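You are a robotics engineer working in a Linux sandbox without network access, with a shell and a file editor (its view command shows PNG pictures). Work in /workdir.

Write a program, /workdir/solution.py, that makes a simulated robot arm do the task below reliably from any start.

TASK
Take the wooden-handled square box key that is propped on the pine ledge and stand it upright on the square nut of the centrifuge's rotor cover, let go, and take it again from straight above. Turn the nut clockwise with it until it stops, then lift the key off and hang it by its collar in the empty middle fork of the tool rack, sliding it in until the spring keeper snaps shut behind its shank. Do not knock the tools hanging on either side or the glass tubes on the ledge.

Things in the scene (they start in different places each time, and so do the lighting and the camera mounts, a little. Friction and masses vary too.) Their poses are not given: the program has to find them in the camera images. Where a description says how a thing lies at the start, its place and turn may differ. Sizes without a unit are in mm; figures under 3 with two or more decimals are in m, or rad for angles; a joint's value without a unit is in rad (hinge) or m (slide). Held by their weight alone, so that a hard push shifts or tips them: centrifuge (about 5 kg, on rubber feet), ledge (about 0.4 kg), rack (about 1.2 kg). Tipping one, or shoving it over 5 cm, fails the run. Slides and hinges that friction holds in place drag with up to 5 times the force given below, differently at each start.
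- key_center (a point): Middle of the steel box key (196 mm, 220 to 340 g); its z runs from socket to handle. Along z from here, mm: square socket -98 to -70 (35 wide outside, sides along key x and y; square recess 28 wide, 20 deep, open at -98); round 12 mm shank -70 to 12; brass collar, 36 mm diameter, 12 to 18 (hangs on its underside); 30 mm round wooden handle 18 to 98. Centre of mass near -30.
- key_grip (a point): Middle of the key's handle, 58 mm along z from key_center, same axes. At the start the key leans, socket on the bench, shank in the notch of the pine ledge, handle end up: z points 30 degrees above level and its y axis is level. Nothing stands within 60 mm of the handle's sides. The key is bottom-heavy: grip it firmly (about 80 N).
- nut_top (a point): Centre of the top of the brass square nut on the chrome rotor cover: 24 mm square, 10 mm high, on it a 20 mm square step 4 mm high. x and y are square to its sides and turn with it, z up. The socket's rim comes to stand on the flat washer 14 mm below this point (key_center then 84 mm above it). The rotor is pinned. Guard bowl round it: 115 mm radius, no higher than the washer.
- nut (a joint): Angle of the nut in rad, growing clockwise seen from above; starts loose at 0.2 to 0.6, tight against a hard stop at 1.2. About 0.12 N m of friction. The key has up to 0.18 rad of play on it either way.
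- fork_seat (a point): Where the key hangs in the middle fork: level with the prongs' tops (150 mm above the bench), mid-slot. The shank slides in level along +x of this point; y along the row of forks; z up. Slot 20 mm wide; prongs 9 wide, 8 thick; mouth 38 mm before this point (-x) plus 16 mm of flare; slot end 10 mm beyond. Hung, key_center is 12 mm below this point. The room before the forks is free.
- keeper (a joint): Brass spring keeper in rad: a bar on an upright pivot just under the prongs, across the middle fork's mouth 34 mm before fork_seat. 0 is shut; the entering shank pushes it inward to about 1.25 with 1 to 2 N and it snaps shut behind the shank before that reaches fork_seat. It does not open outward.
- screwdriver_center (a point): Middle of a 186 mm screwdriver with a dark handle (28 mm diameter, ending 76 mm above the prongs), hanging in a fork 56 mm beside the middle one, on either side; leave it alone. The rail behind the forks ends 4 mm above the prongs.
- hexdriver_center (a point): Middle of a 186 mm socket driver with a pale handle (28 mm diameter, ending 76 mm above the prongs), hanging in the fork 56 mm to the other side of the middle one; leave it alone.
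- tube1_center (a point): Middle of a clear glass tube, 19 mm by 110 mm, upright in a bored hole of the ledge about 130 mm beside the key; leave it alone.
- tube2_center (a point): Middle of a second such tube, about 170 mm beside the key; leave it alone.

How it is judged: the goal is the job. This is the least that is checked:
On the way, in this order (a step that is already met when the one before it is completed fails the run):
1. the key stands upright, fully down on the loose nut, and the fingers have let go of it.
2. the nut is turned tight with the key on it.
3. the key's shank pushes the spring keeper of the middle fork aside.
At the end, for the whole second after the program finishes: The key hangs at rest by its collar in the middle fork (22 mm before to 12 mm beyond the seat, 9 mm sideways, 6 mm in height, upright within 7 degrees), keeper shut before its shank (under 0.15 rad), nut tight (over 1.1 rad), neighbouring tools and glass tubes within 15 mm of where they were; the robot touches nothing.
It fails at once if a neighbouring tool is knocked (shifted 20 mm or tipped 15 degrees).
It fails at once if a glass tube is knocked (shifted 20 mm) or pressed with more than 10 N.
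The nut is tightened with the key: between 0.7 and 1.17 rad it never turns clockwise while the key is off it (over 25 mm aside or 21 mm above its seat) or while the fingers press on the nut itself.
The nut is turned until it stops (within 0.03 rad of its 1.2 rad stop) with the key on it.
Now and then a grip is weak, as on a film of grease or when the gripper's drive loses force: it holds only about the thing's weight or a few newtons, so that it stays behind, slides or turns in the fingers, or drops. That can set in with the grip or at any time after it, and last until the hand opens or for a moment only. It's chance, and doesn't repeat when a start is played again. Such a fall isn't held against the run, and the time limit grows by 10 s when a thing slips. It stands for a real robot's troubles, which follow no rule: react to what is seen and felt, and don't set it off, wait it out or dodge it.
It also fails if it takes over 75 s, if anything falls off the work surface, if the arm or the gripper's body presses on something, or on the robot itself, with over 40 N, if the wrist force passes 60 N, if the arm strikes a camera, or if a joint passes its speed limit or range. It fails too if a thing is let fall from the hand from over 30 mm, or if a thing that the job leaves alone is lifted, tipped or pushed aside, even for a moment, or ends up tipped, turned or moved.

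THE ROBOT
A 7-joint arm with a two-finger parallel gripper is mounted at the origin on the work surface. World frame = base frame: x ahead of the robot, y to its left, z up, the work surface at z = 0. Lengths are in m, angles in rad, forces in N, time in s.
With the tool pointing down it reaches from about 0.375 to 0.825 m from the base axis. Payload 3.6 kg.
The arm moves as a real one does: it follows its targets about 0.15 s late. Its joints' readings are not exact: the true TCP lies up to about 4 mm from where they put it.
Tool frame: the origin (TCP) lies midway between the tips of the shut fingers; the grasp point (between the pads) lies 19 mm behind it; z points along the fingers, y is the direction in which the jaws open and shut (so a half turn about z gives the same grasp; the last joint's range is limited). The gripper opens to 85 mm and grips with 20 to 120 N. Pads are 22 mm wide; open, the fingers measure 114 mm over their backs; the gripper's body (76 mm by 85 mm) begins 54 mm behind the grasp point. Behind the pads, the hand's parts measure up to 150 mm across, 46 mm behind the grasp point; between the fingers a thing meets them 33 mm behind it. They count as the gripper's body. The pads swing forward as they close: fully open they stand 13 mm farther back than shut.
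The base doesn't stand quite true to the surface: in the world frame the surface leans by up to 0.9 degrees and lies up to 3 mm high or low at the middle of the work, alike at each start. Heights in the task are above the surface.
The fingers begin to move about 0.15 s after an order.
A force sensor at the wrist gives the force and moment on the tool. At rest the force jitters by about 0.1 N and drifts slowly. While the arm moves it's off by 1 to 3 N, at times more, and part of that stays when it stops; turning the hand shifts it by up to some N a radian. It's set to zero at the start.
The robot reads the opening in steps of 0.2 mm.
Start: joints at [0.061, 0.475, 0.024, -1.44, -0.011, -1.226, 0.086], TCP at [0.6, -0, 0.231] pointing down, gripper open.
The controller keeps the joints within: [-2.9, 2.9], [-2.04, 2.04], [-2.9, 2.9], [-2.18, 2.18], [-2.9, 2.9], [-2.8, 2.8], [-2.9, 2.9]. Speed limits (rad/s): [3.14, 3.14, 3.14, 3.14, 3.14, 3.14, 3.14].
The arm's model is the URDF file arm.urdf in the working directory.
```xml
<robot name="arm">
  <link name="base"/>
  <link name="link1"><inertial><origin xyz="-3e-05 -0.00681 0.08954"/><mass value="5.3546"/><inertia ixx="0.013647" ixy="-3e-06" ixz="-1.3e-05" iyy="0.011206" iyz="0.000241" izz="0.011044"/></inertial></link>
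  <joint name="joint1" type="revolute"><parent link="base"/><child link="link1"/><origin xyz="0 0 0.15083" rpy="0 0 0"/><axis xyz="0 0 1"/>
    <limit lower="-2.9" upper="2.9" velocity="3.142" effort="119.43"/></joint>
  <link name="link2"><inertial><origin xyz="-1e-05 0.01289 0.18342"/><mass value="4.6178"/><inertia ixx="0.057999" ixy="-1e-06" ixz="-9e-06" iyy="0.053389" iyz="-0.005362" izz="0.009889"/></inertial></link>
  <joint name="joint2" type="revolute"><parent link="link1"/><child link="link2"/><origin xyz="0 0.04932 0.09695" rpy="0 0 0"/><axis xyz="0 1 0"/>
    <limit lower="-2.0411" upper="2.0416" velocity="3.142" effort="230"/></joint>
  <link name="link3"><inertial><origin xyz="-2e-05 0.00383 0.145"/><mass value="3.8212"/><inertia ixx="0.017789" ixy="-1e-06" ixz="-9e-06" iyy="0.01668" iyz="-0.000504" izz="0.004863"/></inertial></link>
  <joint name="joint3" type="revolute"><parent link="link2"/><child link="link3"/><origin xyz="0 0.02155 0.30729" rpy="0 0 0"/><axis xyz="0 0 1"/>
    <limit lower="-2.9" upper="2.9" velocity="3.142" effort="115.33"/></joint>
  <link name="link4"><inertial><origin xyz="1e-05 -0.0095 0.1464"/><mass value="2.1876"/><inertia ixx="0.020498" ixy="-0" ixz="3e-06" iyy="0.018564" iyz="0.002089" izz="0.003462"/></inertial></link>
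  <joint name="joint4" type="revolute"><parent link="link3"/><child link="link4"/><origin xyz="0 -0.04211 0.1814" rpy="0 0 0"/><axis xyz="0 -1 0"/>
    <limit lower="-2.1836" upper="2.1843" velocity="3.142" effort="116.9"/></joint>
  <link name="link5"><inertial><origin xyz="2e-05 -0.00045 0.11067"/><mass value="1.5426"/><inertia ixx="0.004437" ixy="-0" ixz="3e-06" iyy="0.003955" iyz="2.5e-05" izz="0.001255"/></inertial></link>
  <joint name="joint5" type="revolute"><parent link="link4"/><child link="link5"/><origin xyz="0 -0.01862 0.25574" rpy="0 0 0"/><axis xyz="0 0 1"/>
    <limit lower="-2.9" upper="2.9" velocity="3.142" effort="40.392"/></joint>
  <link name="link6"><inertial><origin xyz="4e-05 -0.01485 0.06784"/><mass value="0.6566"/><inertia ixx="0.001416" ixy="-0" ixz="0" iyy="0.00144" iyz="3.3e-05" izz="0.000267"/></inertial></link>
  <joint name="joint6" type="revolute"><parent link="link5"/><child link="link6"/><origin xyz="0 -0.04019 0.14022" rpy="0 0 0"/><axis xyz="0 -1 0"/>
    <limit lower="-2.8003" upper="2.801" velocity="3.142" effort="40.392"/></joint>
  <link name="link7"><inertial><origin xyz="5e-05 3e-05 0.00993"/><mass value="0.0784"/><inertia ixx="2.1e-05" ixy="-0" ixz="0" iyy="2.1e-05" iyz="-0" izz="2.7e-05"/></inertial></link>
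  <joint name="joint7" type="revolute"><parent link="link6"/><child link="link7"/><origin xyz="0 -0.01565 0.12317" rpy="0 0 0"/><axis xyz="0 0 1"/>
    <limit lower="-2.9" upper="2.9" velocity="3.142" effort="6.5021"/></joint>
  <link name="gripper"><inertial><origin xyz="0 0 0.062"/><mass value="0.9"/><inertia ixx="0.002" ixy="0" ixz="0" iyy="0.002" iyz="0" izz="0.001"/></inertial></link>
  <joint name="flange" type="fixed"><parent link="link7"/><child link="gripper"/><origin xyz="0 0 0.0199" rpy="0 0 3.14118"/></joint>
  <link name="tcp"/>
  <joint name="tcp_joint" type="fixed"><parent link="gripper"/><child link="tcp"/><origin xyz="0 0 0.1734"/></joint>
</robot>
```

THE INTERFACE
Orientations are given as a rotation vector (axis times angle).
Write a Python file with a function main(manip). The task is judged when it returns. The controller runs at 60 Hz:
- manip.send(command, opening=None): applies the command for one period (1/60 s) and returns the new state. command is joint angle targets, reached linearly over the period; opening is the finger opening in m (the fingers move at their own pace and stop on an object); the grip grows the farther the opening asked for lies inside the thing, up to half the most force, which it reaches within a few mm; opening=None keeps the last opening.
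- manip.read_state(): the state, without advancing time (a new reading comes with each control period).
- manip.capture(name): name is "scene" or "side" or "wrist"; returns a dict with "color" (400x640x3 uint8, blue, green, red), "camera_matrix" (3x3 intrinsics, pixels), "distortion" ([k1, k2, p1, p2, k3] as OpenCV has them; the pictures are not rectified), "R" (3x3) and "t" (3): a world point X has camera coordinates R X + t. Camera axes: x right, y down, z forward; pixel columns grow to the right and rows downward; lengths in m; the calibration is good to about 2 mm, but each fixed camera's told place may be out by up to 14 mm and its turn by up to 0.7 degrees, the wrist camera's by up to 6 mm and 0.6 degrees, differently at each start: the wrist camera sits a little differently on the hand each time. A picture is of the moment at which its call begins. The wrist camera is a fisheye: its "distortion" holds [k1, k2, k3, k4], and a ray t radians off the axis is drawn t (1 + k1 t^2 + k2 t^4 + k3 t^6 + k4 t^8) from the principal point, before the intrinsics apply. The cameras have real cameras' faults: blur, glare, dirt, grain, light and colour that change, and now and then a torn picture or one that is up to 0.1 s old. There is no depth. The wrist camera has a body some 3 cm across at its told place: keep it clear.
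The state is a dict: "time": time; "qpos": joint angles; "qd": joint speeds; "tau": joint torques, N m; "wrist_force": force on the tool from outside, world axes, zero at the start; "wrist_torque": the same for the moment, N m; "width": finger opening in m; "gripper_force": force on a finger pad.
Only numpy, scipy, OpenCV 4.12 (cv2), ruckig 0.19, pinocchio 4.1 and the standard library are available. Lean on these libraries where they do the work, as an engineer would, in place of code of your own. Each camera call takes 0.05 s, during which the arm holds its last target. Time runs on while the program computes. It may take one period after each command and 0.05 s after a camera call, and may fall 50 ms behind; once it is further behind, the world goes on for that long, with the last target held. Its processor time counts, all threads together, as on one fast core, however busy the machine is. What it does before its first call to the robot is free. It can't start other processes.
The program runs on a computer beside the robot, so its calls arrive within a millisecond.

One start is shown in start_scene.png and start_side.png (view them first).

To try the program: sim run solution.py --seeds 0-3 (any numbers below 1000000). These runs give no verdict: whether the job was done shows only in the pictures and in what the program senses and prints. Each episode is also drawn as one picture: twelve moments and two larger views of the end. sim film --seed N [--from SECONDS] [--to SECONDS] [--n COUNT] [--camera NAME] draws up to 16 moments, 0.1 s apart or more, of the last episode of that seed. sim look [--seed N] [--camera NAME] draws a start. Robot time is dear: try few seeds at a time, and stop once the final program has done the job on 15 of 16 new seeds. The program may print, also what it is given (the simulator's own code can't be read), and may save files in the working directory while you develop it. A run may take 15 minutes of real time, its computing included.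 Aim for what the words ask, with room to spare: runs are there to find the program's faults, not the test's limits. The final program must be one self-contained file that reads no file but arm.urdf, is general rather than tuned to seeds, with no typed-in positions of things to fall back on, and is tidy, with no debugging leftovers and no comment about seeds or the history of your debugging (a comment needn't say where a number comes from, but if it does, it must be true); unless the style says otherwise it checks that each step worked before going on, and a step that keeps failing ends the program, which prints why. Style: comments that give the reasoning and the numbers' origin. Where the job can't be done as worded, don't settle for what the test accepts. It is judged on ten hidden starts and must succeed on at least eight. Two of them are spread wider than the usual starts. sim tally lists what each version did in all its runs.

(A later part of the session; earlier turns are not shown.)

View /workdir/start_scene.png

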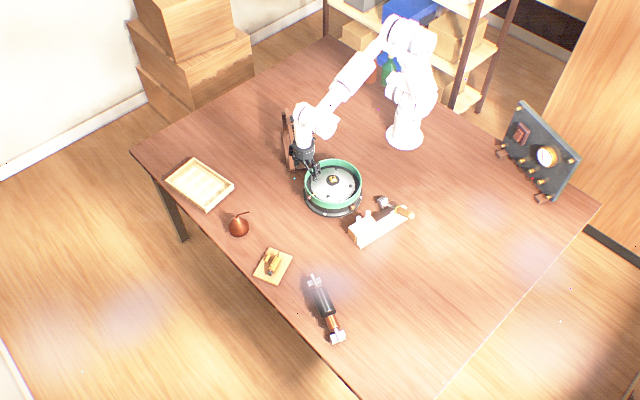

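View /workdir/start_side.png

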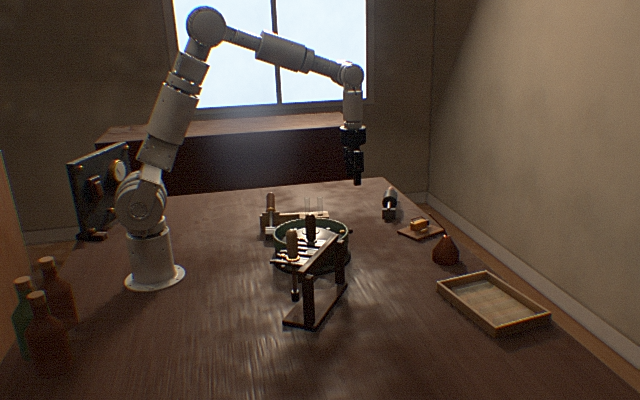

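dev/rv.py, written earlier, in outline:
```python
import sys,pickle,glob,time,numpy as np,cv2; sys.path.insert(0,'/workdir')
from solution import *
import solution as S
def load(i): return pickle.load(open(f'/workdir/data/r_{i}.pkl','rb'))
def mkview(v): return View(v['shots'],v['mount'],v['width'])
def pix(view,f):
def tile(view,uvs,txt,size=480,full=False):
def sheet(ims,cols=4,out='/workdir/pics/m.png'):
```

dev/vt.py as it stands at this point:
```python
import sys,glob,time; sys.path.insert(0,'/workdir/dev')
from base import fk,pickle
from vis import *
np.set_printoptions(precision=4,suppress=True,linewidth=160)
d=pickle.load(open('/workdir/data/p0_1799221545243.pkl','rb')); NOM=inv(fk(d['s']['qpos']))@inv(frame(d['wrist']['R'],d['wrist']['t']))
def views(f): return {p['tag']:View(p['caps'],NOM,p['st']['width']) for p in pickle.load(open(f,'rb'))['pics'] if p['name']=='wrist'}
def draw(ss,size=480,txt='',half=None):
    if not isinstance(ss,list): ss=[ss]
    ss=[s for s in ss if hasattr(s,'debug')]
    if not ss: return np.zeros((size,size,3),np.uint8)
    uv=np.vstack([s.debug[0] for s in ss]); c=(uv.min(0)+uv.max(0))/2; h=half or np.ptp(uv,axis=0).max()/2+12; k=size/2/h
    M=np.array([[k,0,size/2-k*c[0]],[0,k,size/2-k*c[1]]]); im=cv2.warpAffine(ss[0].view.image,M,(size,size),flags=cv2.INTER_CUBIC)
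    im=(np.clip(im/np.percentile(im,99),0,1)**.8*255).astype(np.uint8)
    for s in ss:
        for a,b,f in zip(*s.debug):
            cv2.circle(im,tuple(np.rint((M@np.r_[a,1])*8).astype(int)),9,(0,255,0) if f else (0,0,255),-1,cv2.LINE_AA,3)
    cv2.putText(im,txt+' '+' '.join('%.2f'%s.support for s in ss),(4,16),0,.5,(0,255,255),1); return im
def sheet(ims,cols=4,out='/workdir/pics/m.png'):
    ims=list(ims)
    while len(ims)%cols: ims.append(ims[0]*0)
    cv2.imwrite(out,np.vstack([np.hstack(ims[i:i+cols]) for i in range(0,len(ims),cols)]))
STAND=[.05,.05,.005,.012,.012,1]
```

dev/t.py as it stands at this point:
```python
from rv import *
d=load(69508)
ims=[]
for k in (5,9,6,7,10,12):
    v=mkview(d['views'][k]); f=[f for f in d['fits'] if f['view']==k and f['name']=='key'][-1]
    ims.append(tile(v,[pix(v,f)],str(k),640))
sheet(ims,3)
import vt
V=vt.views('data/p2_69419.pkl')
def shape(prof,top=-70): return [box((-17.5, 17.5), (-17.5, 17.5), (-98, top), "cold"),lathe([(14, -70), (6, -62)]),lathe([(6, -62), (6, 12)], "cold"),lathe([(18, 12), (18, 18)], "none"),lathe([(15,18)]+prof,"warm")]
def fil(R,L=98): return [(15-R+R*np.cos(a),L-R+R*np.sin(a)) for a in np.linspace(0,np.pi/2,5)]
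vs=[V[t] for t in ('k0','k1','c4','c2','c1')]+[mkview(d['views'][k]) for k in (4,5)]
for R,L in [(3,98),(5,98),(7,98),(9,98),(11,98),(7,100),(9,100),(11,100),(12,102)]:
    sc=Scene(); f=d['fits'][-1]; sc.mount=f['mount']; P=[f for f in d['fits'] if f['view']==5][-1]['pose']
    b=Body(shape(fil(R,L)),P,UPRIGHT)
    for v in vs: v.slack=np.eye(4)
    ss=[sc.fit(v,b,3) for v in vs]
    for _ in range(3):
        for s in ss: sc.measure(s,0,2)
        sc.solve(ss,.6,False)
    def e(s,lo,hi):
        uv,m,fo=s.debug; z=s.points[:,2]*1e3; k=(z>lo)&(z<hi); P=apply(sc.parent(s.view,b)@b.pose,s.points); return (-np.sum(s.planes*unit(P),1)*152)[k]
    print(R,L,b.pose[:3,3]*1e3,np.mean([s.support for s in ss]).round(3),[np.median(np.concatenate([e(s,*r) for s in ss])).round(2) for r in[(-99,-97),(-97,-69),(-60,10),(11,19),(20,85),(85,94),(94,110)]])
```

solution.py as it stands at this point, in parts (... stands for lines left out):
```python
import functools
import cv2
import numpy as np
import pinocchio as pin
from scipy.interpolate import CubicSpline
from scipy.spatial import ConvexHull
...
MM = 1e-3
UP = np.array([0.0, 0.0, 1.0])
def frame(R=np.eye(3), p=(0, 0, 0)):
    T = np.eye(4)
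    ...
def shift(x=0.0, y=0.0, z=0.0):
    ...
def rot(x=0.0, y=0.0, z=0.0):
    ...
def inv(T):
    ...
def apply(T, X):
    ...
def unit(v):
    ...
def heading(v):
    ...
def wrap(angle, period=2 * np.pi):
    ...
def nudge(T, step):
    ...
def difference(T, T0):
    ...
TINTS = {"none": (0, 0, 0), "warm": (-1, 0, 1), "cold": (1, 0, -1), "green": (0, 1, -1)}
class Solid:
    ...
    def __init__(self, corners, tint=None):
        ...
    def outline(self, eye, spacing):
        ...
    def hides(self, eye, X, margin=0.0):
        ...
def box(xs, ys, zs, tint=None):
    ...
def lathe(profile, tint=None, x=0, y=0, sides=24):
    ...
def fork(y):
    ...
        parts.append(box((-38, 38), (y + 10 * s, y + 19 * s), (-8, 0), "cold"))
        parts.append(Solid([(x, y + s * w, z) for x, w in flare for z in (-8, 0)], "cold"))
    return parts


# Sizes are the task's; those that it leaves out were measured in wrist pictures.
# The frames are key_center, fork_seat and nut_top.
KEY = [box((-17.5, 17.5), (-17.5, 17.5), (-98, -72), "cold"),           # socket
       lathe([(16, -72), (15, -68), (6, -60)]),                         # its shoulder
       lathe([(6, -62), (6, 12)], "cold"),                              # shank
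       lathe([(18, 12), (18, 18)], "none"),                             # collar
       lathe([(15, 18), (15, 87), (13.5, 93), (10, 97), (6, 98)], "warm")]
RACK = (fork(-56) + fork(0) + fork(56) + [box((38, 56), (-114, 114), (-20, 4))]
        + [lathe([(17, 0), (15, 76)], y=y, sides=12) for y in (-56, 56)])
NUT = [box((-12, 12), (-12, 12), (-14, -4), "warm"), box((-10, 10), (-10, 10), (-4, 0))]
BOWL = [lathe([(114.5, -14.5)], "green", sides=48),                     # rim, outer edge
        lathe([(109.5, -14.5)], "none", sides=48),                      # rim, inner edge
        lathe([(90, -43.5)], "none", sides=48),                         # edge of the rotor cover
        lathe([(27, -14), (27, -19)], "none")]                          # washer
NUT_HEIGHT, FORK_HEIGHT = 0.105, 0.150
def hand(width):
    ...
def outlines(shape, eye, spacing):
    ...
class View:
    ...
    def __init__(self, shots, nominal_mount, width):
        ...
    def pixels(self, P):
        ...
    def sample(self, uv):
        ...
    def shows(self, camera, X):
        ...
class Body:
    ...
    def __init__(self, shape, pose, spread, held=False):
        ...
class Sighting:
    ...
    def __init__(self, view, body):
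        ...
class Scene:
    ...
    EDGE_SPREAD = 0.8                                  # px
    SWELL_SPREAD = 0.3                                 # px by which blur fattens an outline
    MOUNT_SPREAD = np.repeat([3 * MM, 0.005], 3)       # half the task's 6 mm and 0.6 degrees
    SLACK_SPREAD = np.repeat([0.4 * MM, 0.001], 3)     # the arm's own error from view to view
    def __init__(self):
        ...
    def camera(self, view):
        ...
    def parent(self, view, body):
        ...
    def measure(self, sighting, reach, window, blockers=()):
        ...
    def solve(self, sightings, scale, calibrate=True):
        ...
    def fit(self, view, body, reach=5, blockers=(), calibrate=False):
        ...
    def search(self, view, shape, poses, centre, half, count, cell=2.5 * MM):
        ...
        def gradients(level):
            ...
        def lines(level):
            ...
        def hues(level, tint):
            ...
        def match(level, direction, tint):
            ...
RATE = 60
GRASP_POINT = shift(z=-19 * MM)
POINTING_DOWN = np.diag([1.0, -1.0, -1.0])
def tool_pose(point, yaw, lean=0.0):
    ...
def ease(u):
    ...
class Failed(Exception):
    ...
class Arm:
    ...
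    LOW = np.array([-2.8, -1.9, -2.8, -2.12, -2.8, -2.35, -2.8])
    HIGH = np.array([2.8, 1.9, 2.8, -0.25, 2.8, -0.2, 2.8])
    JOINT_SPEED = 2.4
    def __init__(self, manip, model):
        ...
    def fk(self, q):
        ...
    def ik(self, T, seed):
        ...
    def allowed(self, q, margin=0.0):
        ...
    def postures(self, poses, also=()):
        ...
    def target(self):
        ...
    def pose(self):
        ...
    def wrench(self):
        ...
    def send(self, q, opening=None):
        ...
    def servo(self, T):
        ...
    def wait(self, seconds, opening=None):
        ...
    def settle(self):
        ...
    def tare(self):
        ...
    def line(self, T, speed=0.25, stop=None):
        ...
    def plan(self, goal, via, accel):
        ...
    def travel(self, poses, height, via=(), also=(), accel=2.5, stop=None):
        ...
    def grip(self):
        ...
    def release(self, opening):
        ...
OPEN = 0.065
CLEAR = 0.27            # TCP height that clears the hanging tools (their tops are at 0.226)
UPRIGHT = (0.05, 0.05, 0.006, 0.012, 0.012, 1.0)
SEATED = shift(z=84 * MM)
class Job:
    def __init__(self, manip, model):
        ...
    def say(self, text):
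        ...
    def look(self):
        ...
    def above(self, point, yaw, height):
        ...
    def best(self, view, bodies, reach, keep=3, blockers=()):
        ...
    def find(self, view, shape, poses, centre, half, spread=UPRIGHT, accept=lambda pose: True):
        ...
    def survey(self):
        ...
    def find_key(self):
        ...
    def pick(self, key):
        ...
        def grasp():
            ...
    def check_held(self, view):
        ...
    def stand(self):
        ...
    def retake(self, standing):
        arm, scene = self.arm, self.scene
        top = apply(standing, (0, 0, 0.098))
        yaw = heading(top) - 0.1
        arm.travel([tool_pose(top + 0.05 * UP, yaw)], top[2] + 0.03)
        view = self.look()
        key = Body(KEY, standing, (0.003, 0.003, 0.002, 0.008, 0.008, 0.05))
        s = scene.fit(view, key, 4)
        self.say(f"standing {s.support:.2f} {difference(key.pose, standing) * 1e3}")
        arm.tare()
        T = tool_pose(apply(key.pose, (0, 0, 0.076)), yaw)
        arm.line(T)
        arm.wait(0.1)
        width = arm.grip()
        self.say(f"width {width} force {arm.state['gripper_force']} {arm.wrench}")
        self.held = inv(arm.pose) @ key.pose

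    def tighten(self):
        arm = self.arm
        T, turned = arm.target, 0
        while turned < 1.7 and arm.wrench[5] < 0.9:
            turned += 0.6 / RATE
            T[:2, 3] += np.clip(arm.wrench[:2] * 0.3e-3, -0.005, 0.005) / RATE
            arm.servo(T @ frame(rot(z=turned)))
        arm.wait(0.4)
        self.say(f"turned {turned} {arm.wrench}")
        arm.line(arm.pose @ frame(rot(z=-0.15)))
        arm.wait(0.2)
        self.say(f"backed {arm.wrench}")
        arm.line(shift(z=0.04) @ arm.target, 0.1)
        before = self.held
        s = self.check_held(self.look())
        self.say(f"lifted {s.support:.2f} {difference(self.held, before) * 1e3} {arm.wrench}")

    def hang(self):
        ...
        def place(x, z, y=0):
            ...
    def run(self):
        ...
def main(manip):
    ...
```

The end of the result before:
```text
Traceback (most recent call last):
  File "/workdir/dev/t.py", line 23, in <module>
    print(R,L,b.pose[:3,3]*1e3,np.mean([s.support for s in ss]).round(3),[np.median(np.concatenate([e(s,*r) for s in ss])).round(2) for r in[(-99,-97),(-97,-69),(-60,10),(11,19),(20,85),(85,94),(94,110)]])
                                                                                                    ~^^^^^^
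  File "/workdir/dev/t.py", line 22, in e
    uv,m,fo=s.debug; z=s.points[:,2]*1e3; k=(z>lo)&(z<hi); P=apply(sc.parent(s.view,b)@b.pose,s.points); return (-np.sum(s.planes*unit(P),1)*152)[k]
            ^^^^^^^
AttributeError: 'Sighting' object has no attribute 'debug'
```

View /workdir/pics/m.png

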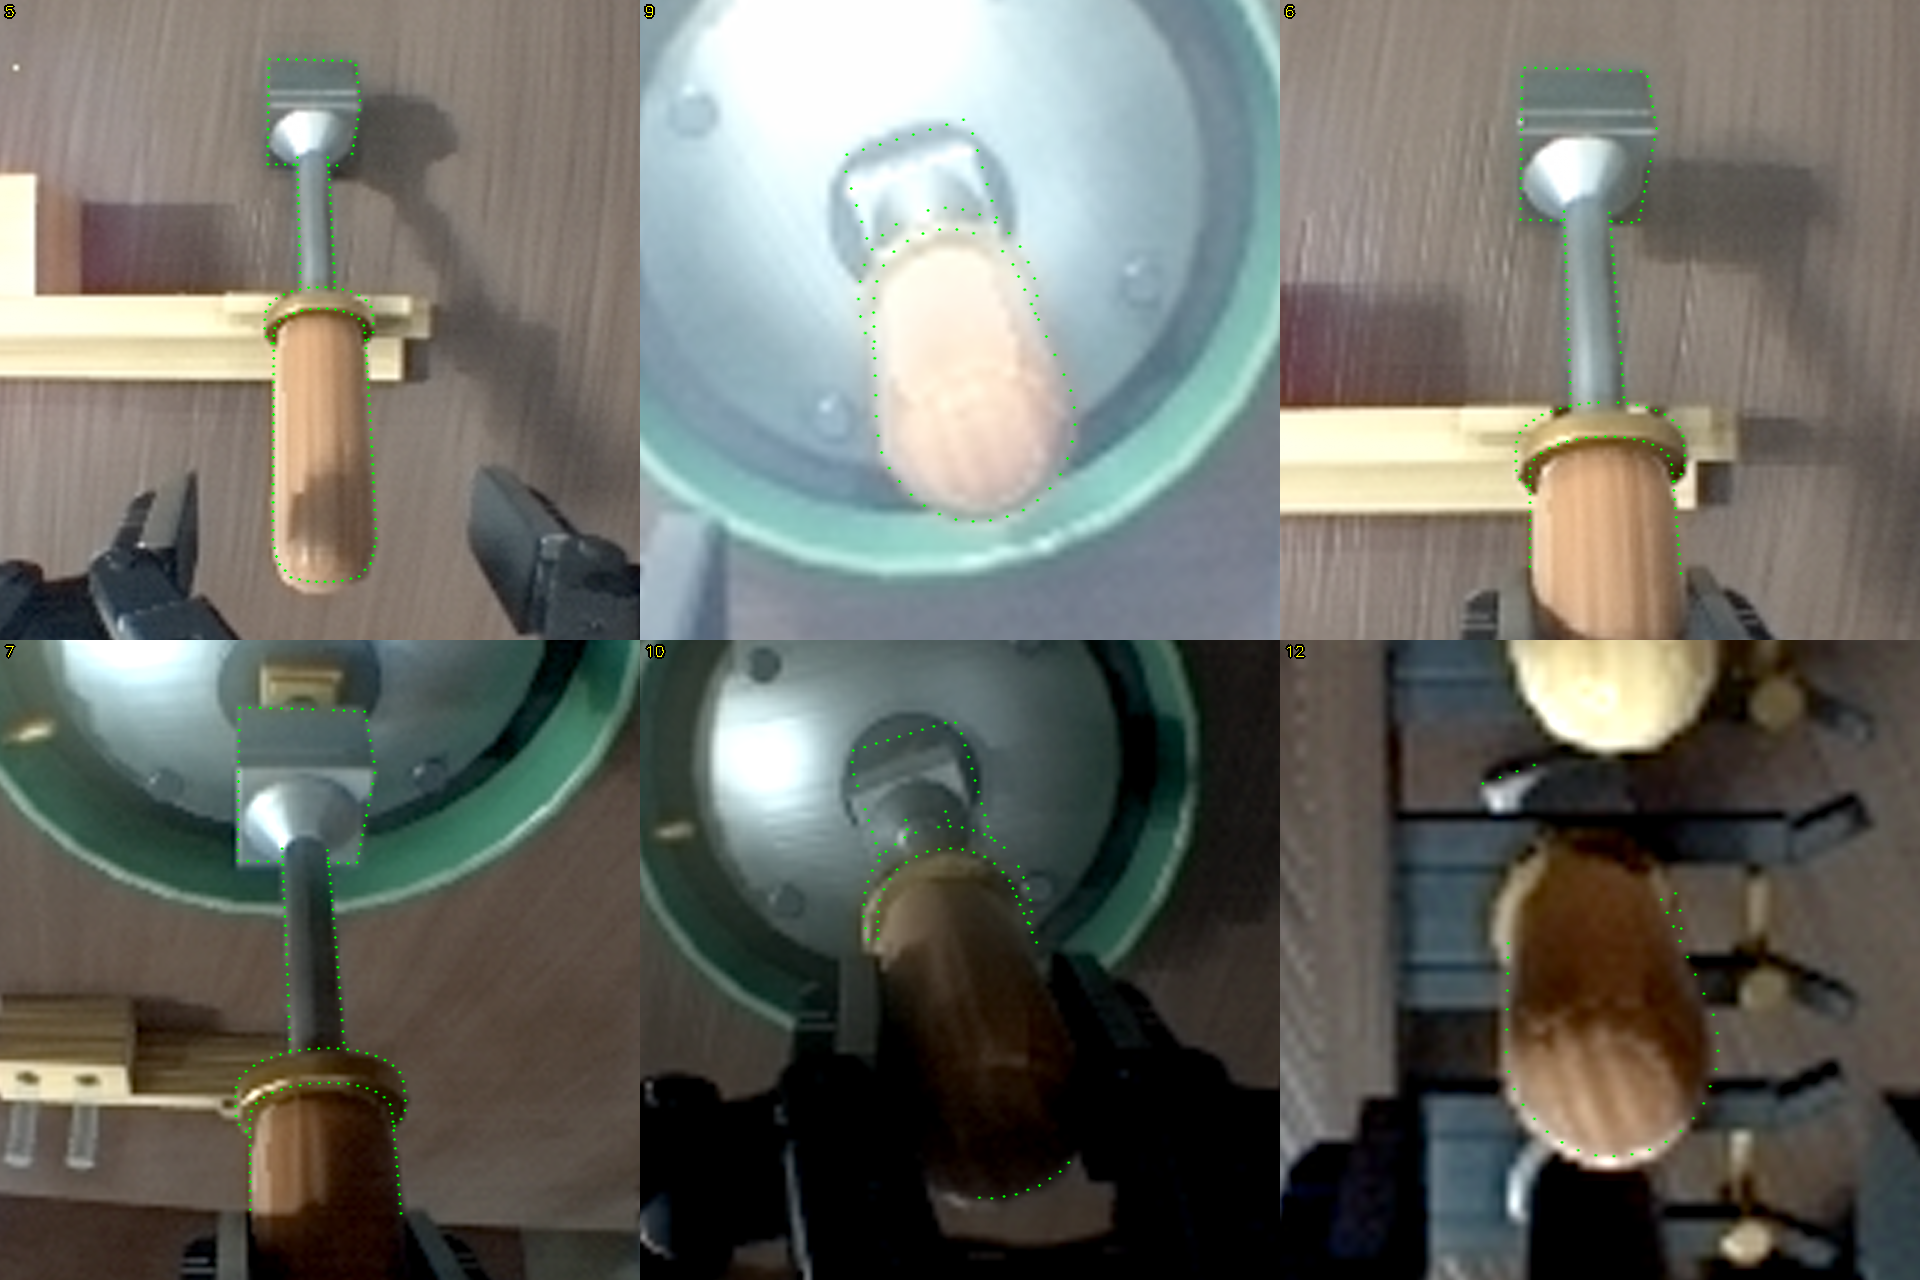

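```bash
cd /workdir; cat > dev/t.py <<'E'
from rv import *
d=load(69508)
import vt
V=vt.views('data/p2_69419.pkl')
def shape(prof,top=-70): return [box((-17.5, 17.5), (-17.5, 17.5), (-98, top), "cold"),lathe([(15, -70), (6, -62)]),lathe([(6, -62), (6, 12)], "cold"),lathe([(18, 12), (18, 18)], "none"),lathe(prof,"warm")]
def fil(r0,r,R,L=98): return [(r0,18),(r,40)]+[(r-R+R*np.cos(a),L-R+R*np.sin(a)) for a in np.linspace(0,np.pi/2,5)]
vs=[V[t] for t in ('k0','k1','c4','c2')]+[mkview(d['views'][k]) for k in (4,5)]
ims=[]
for r0,r,R,L in [(15,15,5,98),(15,15,10,98),(14,14.5,7,98),(14,14.5,10,100),(13,15,10,100),(13,15,12,102),(13.5,14.5,12,102),(13.5,14.5,12,104)]:
    sc=Scene(); f=d['fits'][-1]; sc.mount=f['mount']; P=[f for f in d['fits'] if f['view']==5][-1]['pose']
    b=Body(shape(fil(r0,r,R,L)),P,UPRIGHT)
    for v in vs: v.slack=np.eye(4)
    ss=[sc.fit(v,b,3) for v in vs]
    for _ in range(3):
        for s in ss: sc.measure(s,0,2.5)
        sc.solve(ss,.6,False)
    def e(s,lo,hi):
        z=s.points[:,2]*1e3; k=(z>lo)&(z<hi); P=apply(sc.parent(s.view,b)@b.pose,s.points); return (-np.sum(s.planes*P,1)*1e3)[k]
    print(r0,r,R,L,b.pose[:3,3]*1e3,np.mean([s.support for s in ss]).round(3),np.array([np.median(np.concatenate([e(s,*r) for s in ss])).round(2) for r in[(-99,-97),(-97,-69),(-60,10),(11,17.9),(19,30),(30,55),(55,85),(85,94),(94,110)]]))
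    if L==100 and r0==13 or R==5: ims+=[tile(s.view,[s.view.pixels(apply(sc.parent(s.view,b)@b.pose,s.points))],'',640) for s in (ss[0],ss[1],ss[5])]
sheet(ims,3)
E
export OMP_NUM_THREADS=1; python3 dev/t.py
```

View /workdir/pics/m.png

```text
15 15 5 98 [484.4176 354.6479  48.1649] 0.596 [-1.03 -0.68 -0.72 -0.4   0.44 -1.47 -0.32 -0.64 -0.89]
15 15 10 98 [486.5128 348.4419  59.4776] 0.667 [-0.27 -0.45 -0.33 -0.9   0.22 -1.32 -1.01 -1.06  0.73]
14 14.5 7 98 [483.1652 355.6414  43.822 ] 0.591 [-1.3  -0.61 -0.52 -0.24  0.28 -0.9  -0.86 -1.3  -0.61]
14 14.5 10 100 [484.4698 354.4126  50.2108] 0.586 [-1.61 -0.34 -0.65 -0.52  0.91 -0.81 -0.24 -0.47 -0.94]
13 15 10 100 [486.5993 347.6196  58.8609] 0.671 [-0.09 -0.75 -0.33 -0.79 -0.03 -1.07 -1.08 -1.12  0.15]
13 15 12 102 [486.6725 347.115   58.2526] 0.67 [-0.35 -0.51 -0.29 -0.84 -0.26 -1.2  -1.   -1.08 -0.16]
13.5 14.5 12 102 [483.2369 355.5343  44.0908] 0.571 [-1.38 -0.66 -0.53  0.   -0.28 -0.92 -1.03 -1.03 -1.61]
13.5 14.5 12 104 [486.6944 347.0377  57.8312] 0.688 [-0.12 -0.37 -0.27 -0.85  1.27 -0.74 -0.53 -0.63 -0.64]
```

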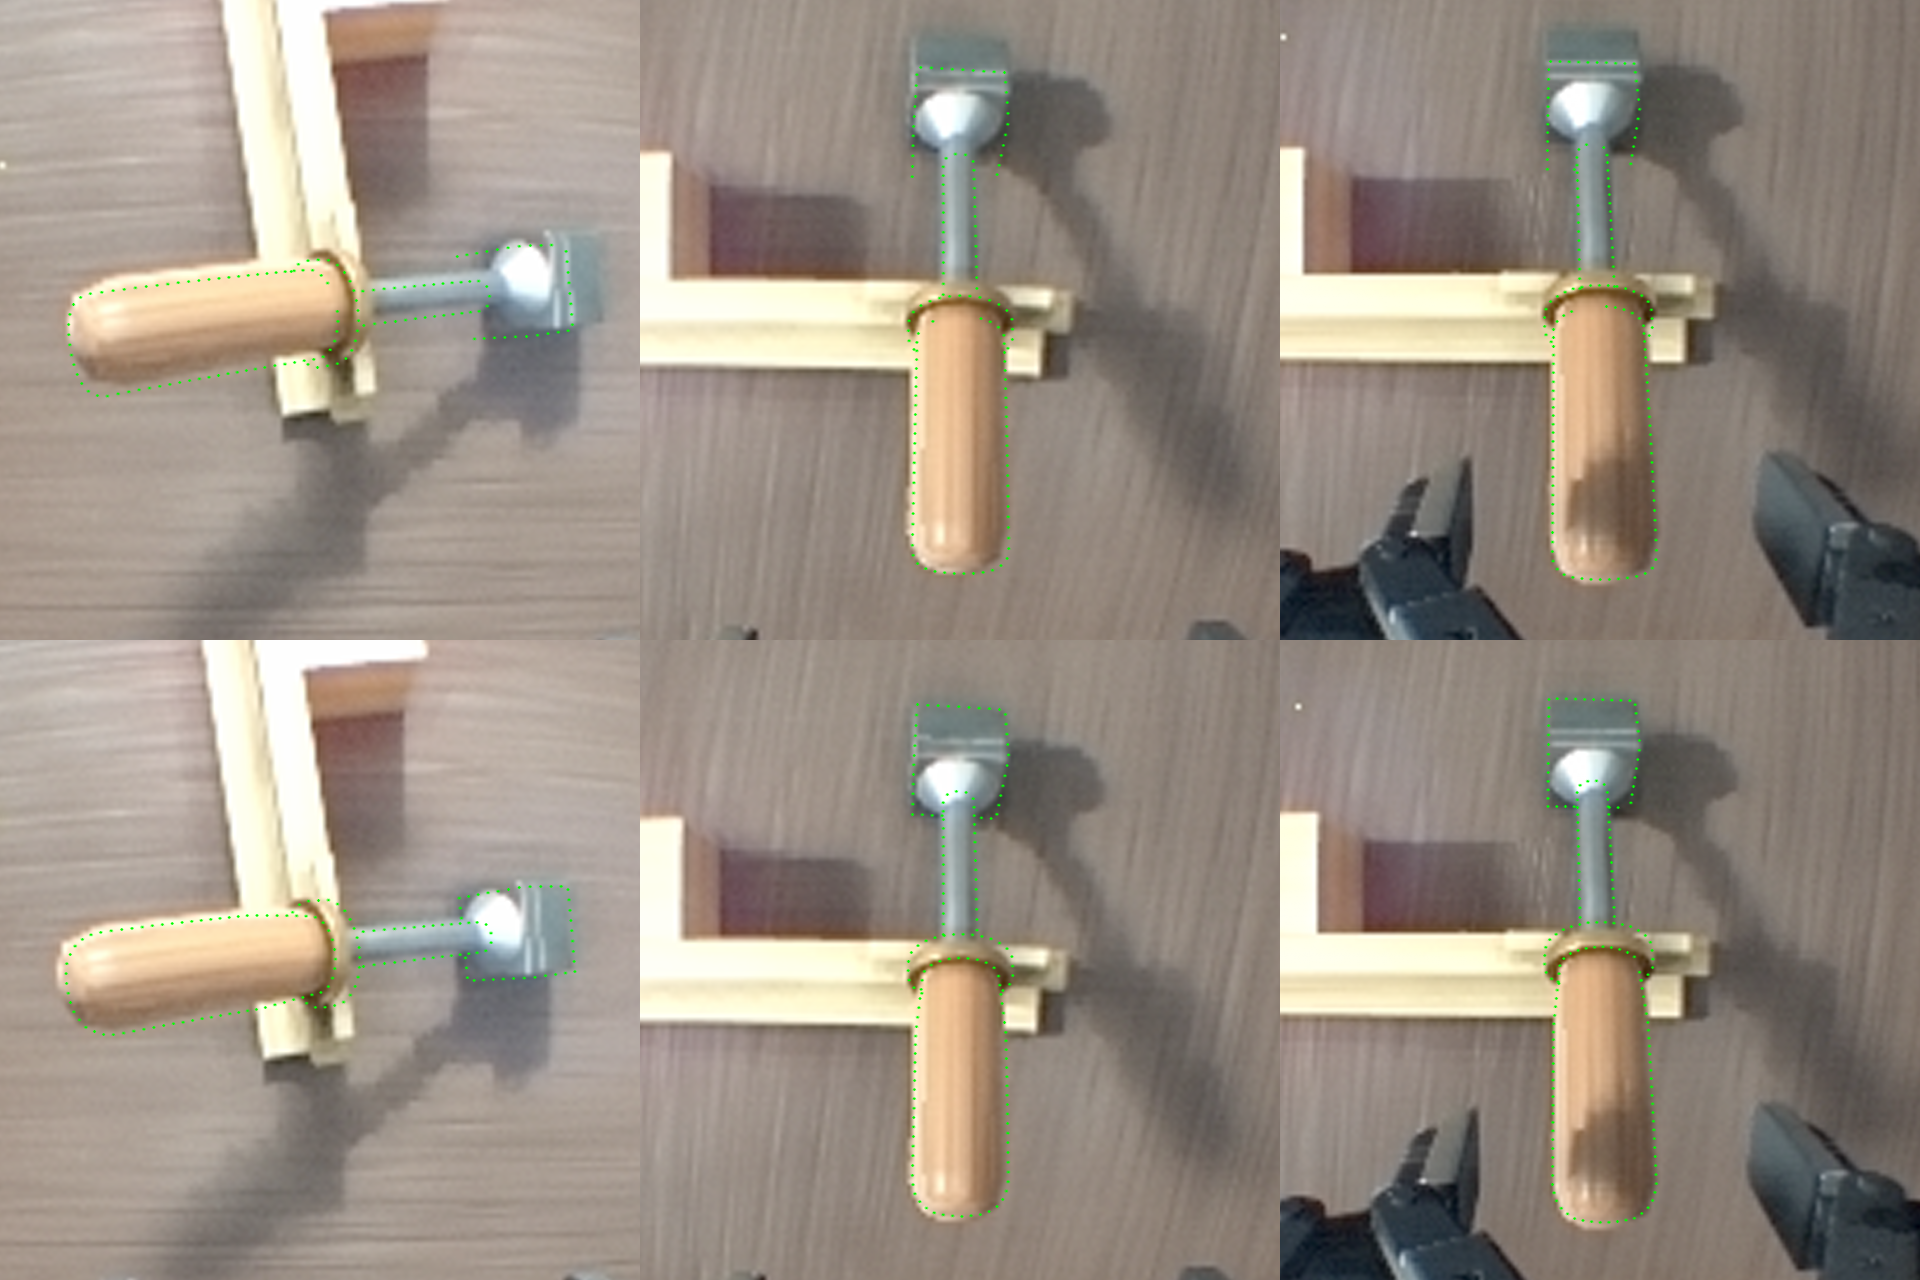

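```bash
cd /workdir; python3 - <<'E'
s=open('solution.py').read()
a=s.index("KEY = [box"); b=s.index("RACK = (")
s=s[:a]+'''KEY = [box((-17.3, 17.3), (-17.3, 17.3), (-98, -70), "cold"),           # socket
       box((-17.3, 17.3), (-17.3, 17.3), (-70, -70), "none"),           # its upper face
       lathe([(14, -70), (6, -60)]),                                    # its shoulder
       lathe([(5.8, -62), (5.8, 12)], "cold"),                          # shank
       lathe([(17.4, 12), (17.4, 18)], "none"),                         # collar
       lathe([(13.3, 18), (14.2, 40), (14.2, 89), (13.3, 93.5), (10.7, 97.5), (6.8, 100), (2, 101)], "warm")]
'''+s[b:]
s=s.replace('''        key = Body(KEY, standing, (0.003, 0.003, 0.002, 0.008, 0.008, 0.05))
        s = scene.fit(view, key, 4)
        self.say(f"standing {s.support:.2f} {difference(key.pose, standing) * 1e3}")
''','''        key = Body(KEY, standing, (0.001, 0.001, 0.001, 0.005, 0.005, 0.05))
        bowl = Body(BOWL, self.nut.pose, (0.002,) * 3 + (0.005, 0.005, 0.001))
        s2 = scene.fit(view, bowl, 4, [key])
        key.pose = key.prior = axis = frame(standing[:3, :3], (bowl.pose @ SEATED)[:3, 3])
        s = scene.fit(view, key, 2)
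        self.say(f"standing {s.support:.2f} {difference(key.pose, axis) * 1e3} bowl {s2.support:.2f} {difference(bowl.pose, self.nut.pose) * 1e3}")
''')
s=s.replace('''        T = tool_pose(apply(key.pose, (0, 0, 0.076)), yaw)
''','''        T = axis @ frame(rot(z=-heading(axis[:3, 0]))) @ tool_pose((0, 0, 0.076), yaw)
''')
s=s.replace('''            T[:2, 3] += np.clip(arm.wrench[:2] * 0.3e-3, -0.005, 0.005) / RATE
''','''            w = arm.wrench
            push = np.r_[-w[4] / 0.32, w[3] / 0.32, w[2] - 2]
            T[:3, 3] += np.clip(push * (1.5e-3, 1.5e-3, 0.5e-3), -0.008, 0.008) / RATE
''')
open('solution.py','w').write(s)
E
sim run dev/rec.py --seeds 0,2,3,6,9,11 2>&1 | grep -v drawn
```

```text
seed 0: ran (31.9 s, 0.85 s of it while the program computed)
  peaks (forces smoothed over 0.04 s; joint_speed as a share of its limit): {'wrist_N': 13.64, 'joint_speed': 0.76}
  printed:
    [0.51, 0.33, 0.32]
    [0.5, 0.4, 0.32]
      3.4 s  rack [ 0.398 -0.279  0.156] 0.77
      7.2 s  nut [0.477 0.013 0.106] 0.640 0.68 mount [-0.245 -3.288  0.714  4.28  -0.853  6.537]
    [0.49, 0.48, 0.45]
      8.6 s  key [0.413 0.358 0.065] 0.68
     10.1 s  key [0.412 0.358 0.064] 0.71 mount [-0.681 -3.652  1.53   4.201  0.543  8.572]
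     11.4 s  width 0.02842 force 58.99916410446167 [ 0.128 -0.741  0.848 -0.176 -0.042 -0.021]
     11.9 s  held 0.82 [ -0.112   0.725   0.704   4.554 -21.427  10.72 ] [ 0.546 -0.451 -2.89   0.296  0.073  0.   ]
     14.5 s  hover 0.38 [-1.021  0.475  0.047  4.044 -0.399 -1.885] nut 0.33 [-1.564 -0.845 -3.558 -7.562  5.464  0.113] q [-0.205  0.6    0.    -1.349  0.543 -1.853  0.691]
     16.6 s  touch 0.0028333333333333305 [0.636 0.093 4.854] [ 0.543 -1.67  11.624  0.97   0.785  0.049]
     18.6 s  standing 0.50 [  0.842  -0.321  -0.031   1.202  -0.665 -13.978] bowl 0.73 [ 1.063 -0.573  1.613  1.743 -0.983  0.001]
     20.0 s  width 0.028665 force 58.814833760261536 [-0.152 -1.257  4.608 -0.184 -0.019 -0.011]
     22.3 s  turned 1.1800000000000008 [ 4.95  -5.824 -8.704 -0.442 -0.323  1.316]
     22.8 s  backed [ 4.782 -4.533 -3.523 -0.296 -0.211  0.21 ]
     23.8 s  lifted 0.19 [-0.596  1.741 -0.973  8.415 -3.466 -0.06 ] [ 4.283 -4.278 -2.995 -0.13  -0.143 -0.049]
     25.7 s  stage 0.74 [ 0.215 -0.527 -1.035  3.217  9.081 -3.874] rack 0.78 [-0.2    1.245 -0.542 -1.651 -0.145 -1.996] q [-0.463  0.127  0.    -2.001 -0.014 -1.009  1.847]
     28.1 s  in True [-0.746  0.25   0.972 -0.036  0.031 -0.004]
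     29.1 s  down 0.0002000000000000005 [  0.254   0.365 -10.031] [-1.485  1.882 14.986  0.465  0.531 -0.007]
     30.2 s  hung 0.71 [ 0.705  0.924 -8.563]
    /workdir/data/r_69255.pkl end 30.2
seed 2: ran (34.46 s, 0.86 s of it while the program computed)
  peaks (forces smoothed over 0.04 s; joint_speed as a share of its limit): {'wrist_N': 10.01, 'joint_speed': 0.76}
  printed:
    [0.59, 0.37, 0.35]
    [0.57, 0.36, 0.29]
      3.2 s  rack [ 0.567 -0.396  0.154] 0.79
      7.4 s  nut [0.572 0.076 0.103] 0.927 0.74 mount [-0.119 -5.115 -0.742 -0.759 -3.133 -2.184]
    [0.76, 0.55, 0.53]
      8.7 s  key [0.522 0.4   0.062] 0.83
     10.2 s  key [0.523 0.398 0.063] 0.62 mount [ 0.062 -4.032 -3.18   1.015 -4.625  1.113]
     11.5 s  width 0.02842 force 59.012038707733154 [ 0.413 -0.908  0.625 -0.216 -0.106  0.058]
     12.2 s  held 0.39 [  0.483  -0.877  -2.325  -9.65  -29.713   0.171] [-0.39   0.66  -2.403  0.348  0.053 -0.025]
     14.5 s  hover 0.58 [-0.728 -0.046 -1.411 -5.593 21.018 -2.777] nut 0.79 [-0.527 -1.419 -0.931  0.497 -5.947  0.405] q [-0.182  0.269  0.    -1.831  1.027 -0.887  1.419]
     16.9 s  touch 0.0002666666666666646 [ 0.793 -0.437  2.249] [-1.803 -1.668 10.555  0.821 -0.549  0.058]
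     19.3 s  standing 0.55 [ 1.395  1.884 -0.708 -3.396  4.52  -5.714] bowl 0.77 [ 0.326 -0.663  0.62  -2.245  0.263  0.002]
     20.7 s  width 0.028665 force 58.754353523254395 [ 0.176  0.138  2.661 -0.086 -0.02  -0.006]
     23.9 s  turned 1.7000000000000013 [-2.346 -1.112  1.042  0.009  0.055  0.028]
     24.4 s  backed [-2.456 -0.706  0.686  0.057  0.096  0.004]
     25.5 s  lifted 0.48 [  2.346   5.338  -0.585 -16.809   5.809   3.002] [-2.123 -0.545 -0.507  0.021 -0.011  0.014]
     27.6 s  stage 0.08 [ -1.692  -4.266  -0.061  17.238 -21.152   5.565] rack 0.79 [-0.432 -0.211 -1.421 -1.71   2.758  1.001] q [-0.525  0.488  0.    -1.482 -0.011 -1.122  1.652]
     29.9 s  in True [-0.777  0.129  0.044  0.004  0.021  0.005]
     31.5 s  down -0.006199999999999997 [ -0.064   0.043 -17.944] [ 0.19   0.068 -0.043 -0.008  0.01  -0.007]
     32.8 s  hung 0.26 [ -2.085   0.715 -17.878]
    /workdir/data/r_69522.pkl end 32.8
seed 3: ran (17.75 s, 0.68 s of it while the program computed)
  peaks (forces smoothed over 0.04 s; joint_speed as a share of its limit): {'wrist_N': 8.26, 'joint_speed': 0.76}
  printed:
    [0.65, 0.47, 0.41]
    [1.18, 0.88, 0.69]
      3.2 s  rack [ 0.576 -0.401  0.158] 0.74
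      7.1 s  nut [ 0.562 -0.058  0.105] 1.066 0.93 mount [-0.305 -0.829  2.066  1.475  3.228  7.328]
    [0.83, 0.57, 0.56]
      8.5 s  key [0.478 0.42  0.063] 0.93
      9.9 s  key [0.477 0.419 0.063] 0.87 mount [-0.21   0.33  -0.992  2.756  3.386  7.825]
     11.2 s  width 0.02842 force 58.911752700805664 [ 0.384  0.649  1.624  0.051 -0.021  0.005]
     11.7 s  held 0.81 [  0.984   0.121  -0.46   -6.394 -19.131 -11.939] [ 0.079  0.032 -3.345  0.31  -0.093  0.005]
     14.2 s  hover 0.77 [-1.065 -0.251 -3.096 -5.302 15.11   0.366] nut 0.92 [-1.503 -2.541 -1.763 -6.861 -1.092  0.538] q [-0.469  0.394  0.    -1.647  0.926 -1.242  1.239]
     15.9 s  touch 0.009133333333333337 [ 0.921 -0.292 11.246] [-0.275 -0.587 11.092  1.082 -0.505  0.017]
    Stopped: not seated
    /workdir/data/r_69517.pkl end 16.2
seed 6: ran (33.59 s, 0.84 s of it while the program computed)
  peaks (forces smoothed over 0.04 s; joint_speed as a share of its limit): {'wrist_N': 11.56, 'joint_speed': 0.76}
  printed:
    [0.54, 0.36, 0.35]
    [1.0, 0.74, 0.57]
      3.4 s  rack [ 0.421 -0.265  0.157] 0.87
      7.4 s  nut [0.576 0.114 0.106] 1.199 0.92 mount [-0.956 -1.095  1.895  2.566 -0.751  5.624]
    [0.74, 0.51, 0.5]
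      8.7 s  key [0.491 0.398 0.065] 0.81
     10.2 s  key [0.49  0.398 0.064] 0.81 mount [-1.242 -0.485  0.053  3.119 -0.043  7.422]
     11.4 s  width 0.02842 force 58.91996920108795 [ 0.216  0.678  1.714  0.057 -0.023  0.01 ]
     12.0 s  held 0.80 [ -0.063   0.09   -2.116  -5.01  -29.297  -1.473] [-0.14  -0.069 -2.689  0.3   -0.006  0.001]
     14.3 s  hover 0.74 [ 0.79  -0.383 -1.312 -3.434 -5.164 -1.335] nut 0.90 [-0.6   -3.906 -1.924 -6.823 -6.127  2.409] q [-0.143  0.366  0.    -1.685  0.96  -1.095  1.339]
     16.8 s  touch -0.0018333333333333353 [1.169 0.113 0.464] [-0.995 -1.747 11.038  1.076 -0.352  0.025]
     19.2 s  standing 0.63 [ 0.019  0.047 -0.023 -0.893  3.01  16.033] bowl 0.93 [ 0.246 -0.312  0.397 -1.634 -0.684  0.002]
     20.6 s  width 0.028665 force 58.986355662345886 [ 0.049 -0.497  3.525 -0.28  -0.051 -0.002]
     23.2 s  turned 1.340000000000001 [ 1.671 -1.531 -0.086  0.481  0.085  1.402]
     23.7 s  backed [ 2.303 -1.166 -2.253  0.561 -0.16   0.219]
     24.7 s  lifted 0.73 [ -0.181   0.245   0.378  -7.002 -12.33    0.712] [ 2.183 -2.675 -3.108 -0.075 -0.071  0.092]
     27.0 s  stage 0.84 [0.08  0.084 1.125 8.544 7.496 3.89 ] rack 0.82 [-0.489  0.617  0.531 -1.931  0.434  1.319] q [-0.441  0.132  0.    -1.978 -0.03  -1.015  1.636]
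     29.3 s  in True [0.486 0.265 0.392 0.003 0.024 0.   ]
     30.8 s  down -0.0053999999999999986 [  0.528  -0.129 -15.76 ] [-1.671  1.397 13.087  0.446  0.484  0.018]
     31.9 s  hung 0.82 [  3.575  -1.017 -15.793]
    /workdir/data/r_69439.pkl end 31.9
seed 9: ran (38.07 s, 0.82 s of it while the program computed)
  peaks (forces smoothed over 0.04 s; joint_speed as a share of its limit): {'wrist_N': 4.05, 'joint_speed': 0.76}
  printed:
    [0.72, 0.44, 0.43]
    [1.14, 0.89, 0.68]
      3.1 s  rack [ 0.453 -0.346  0.156] 0.80
      7.3 s  nut [0.623 0.063 0.105] 1.292 0.81 mount [-0.895 -0.885  1.352 -3.132 -4.113  1.411]
    [0.43, 0.42, 0.41]
      8.6 s  key [0.494 0.41  0.054] 0.39
     13.5 s  key [0.492 0.41  0.057] 0.40 mount [-0.751  0.113 -0.761 -1.776 -3.485  1.247]
     14.9 s  width 0.0 force 0.0 [ 0.244 -0.085  0.124 -0.015  0.008  0.001]
     15.5 s  held 0.30 [  0.683   3.565  -0.572 -13.482  11.81   15.355] [-0.292  0.012 -0.26   0.002  0.005 -0.018]
     18.0 s  hover 0.15 [ 5.42   0.805 -0.225  0.477 15.139 -2.936] nut 0.69 [ 0.147  3.697 -1.262 -2.379  9.57   0.205] q [ 0.439  0.833  0.    -1.087 -0.636 -1.844 -0.834]
     20.6 s  touch -0.005100000000000003 [ 0.042  0.003 -4.992] [-0.188  0.102  0.017  0.005  0.004 -0.001]
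     22.9 s  standing 0.50 [-0.938 -3.424  0.535  2.183  6.598 31.856] bowl 0.94 [ 1.216  0.023  0.561 -1.578  0.218  0.008]
     24.5 s  width 0.0 force 0.0 [ 0.333  0.269 -0.003 -0.     0.002 -0.012]
     27.7 s  turned 1.7000000000000013 [-2.903 -1.095  0.05  -0.004 -0.016  0.013]
     28.2 s  backed [-2.955 -1.461  0.074  0.003 -0.013  0.019]
     29.2 s  lifted 0.18 [ 4.661 -3.229  1.365 27.598  7.915 -1.553] [-2.545 -1.392 -0.276  0.015 -0.02   0.014]
     31.2 s  stage 0.11 [ -1.995  -2.723  -0.577   7.717 -25.893  -0.911] rack 0.79 [-0.475  0.954 -0.397 -2.231  1.871 -2.543] q [-0.558  0.288  0.    -1.772  0.004 -1.098  1.634]
     33.5 s  in True [-0.559 -1.456  0.743  0.004 -0.011 -0.   ]
     35.1 s  down -0.006199999999999997 [ -0.037   0.037 -17.92 ] [-0.318 -0.079  0.299  0.003 -0.011  0.005]
     36.4 s  hung 0.43 [ -2.666  -4.319 -18.511]
    /workdir/data/r_69402.pkl end 36.4
seed 11: ran (17.61 s, 0.66 s of it while the program computed)
  peaks (forces smoothed over 0.04 s; joint_speed as a share of its limit): {'wrist_N': 7.43, 'joint_speed': 0.78}
  printed:
    [0.57, 0.44, 0.3]
    [0.79, 0.5, 0.49]
      3.2 s  rack [ 0.387 -0.418  0.155] 0.81
      7.3 s  nut [ 0.463 -0.026  0.103] -0.148 0.92 mount [-0.527 -5.127 -0.61   2.92  -8.002  5.013]
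    [0.78, 0.48, 0.47]
      8.7 s  key [0.359 0.389 0.062] 0.78
     10.2 s  key [0.359 0.389 0.064] 0.83 mount [-1.    -5.005 -1.021  2.502 -6.382  6.352]
     11.4 s  width 0.02842 force 58.90024244785309 [ 0.07   0.89   1.913  0.088 -0.016 -0.006]
     12.0 s  held 0.84 [  0.5    -0.619   1.416  -8.207 -24.587  10.   ] [-0.055  0.474 -2.37   0.232 -0.078 -0.019]
     14.5 s  hover 0.73 [-1.153  0.026 -1.724  1.687 20.572 -2.622] nut 0.88 [ -0.286   1.427  -0.959 -12.925   8.926   0.558] q [-0.476  0.348  0.    -1.741  0.813 -1.444  0.972]
     15.8 s  touch 0.014733333333333345 [ 0.774 -0.335 16.174] [-0.126 -0.254  9.703  1.142 -0.089  0.03 ]
    Stopped: not seated
    /workdir/data/r_69355.pkl end 16.0
6 run
```

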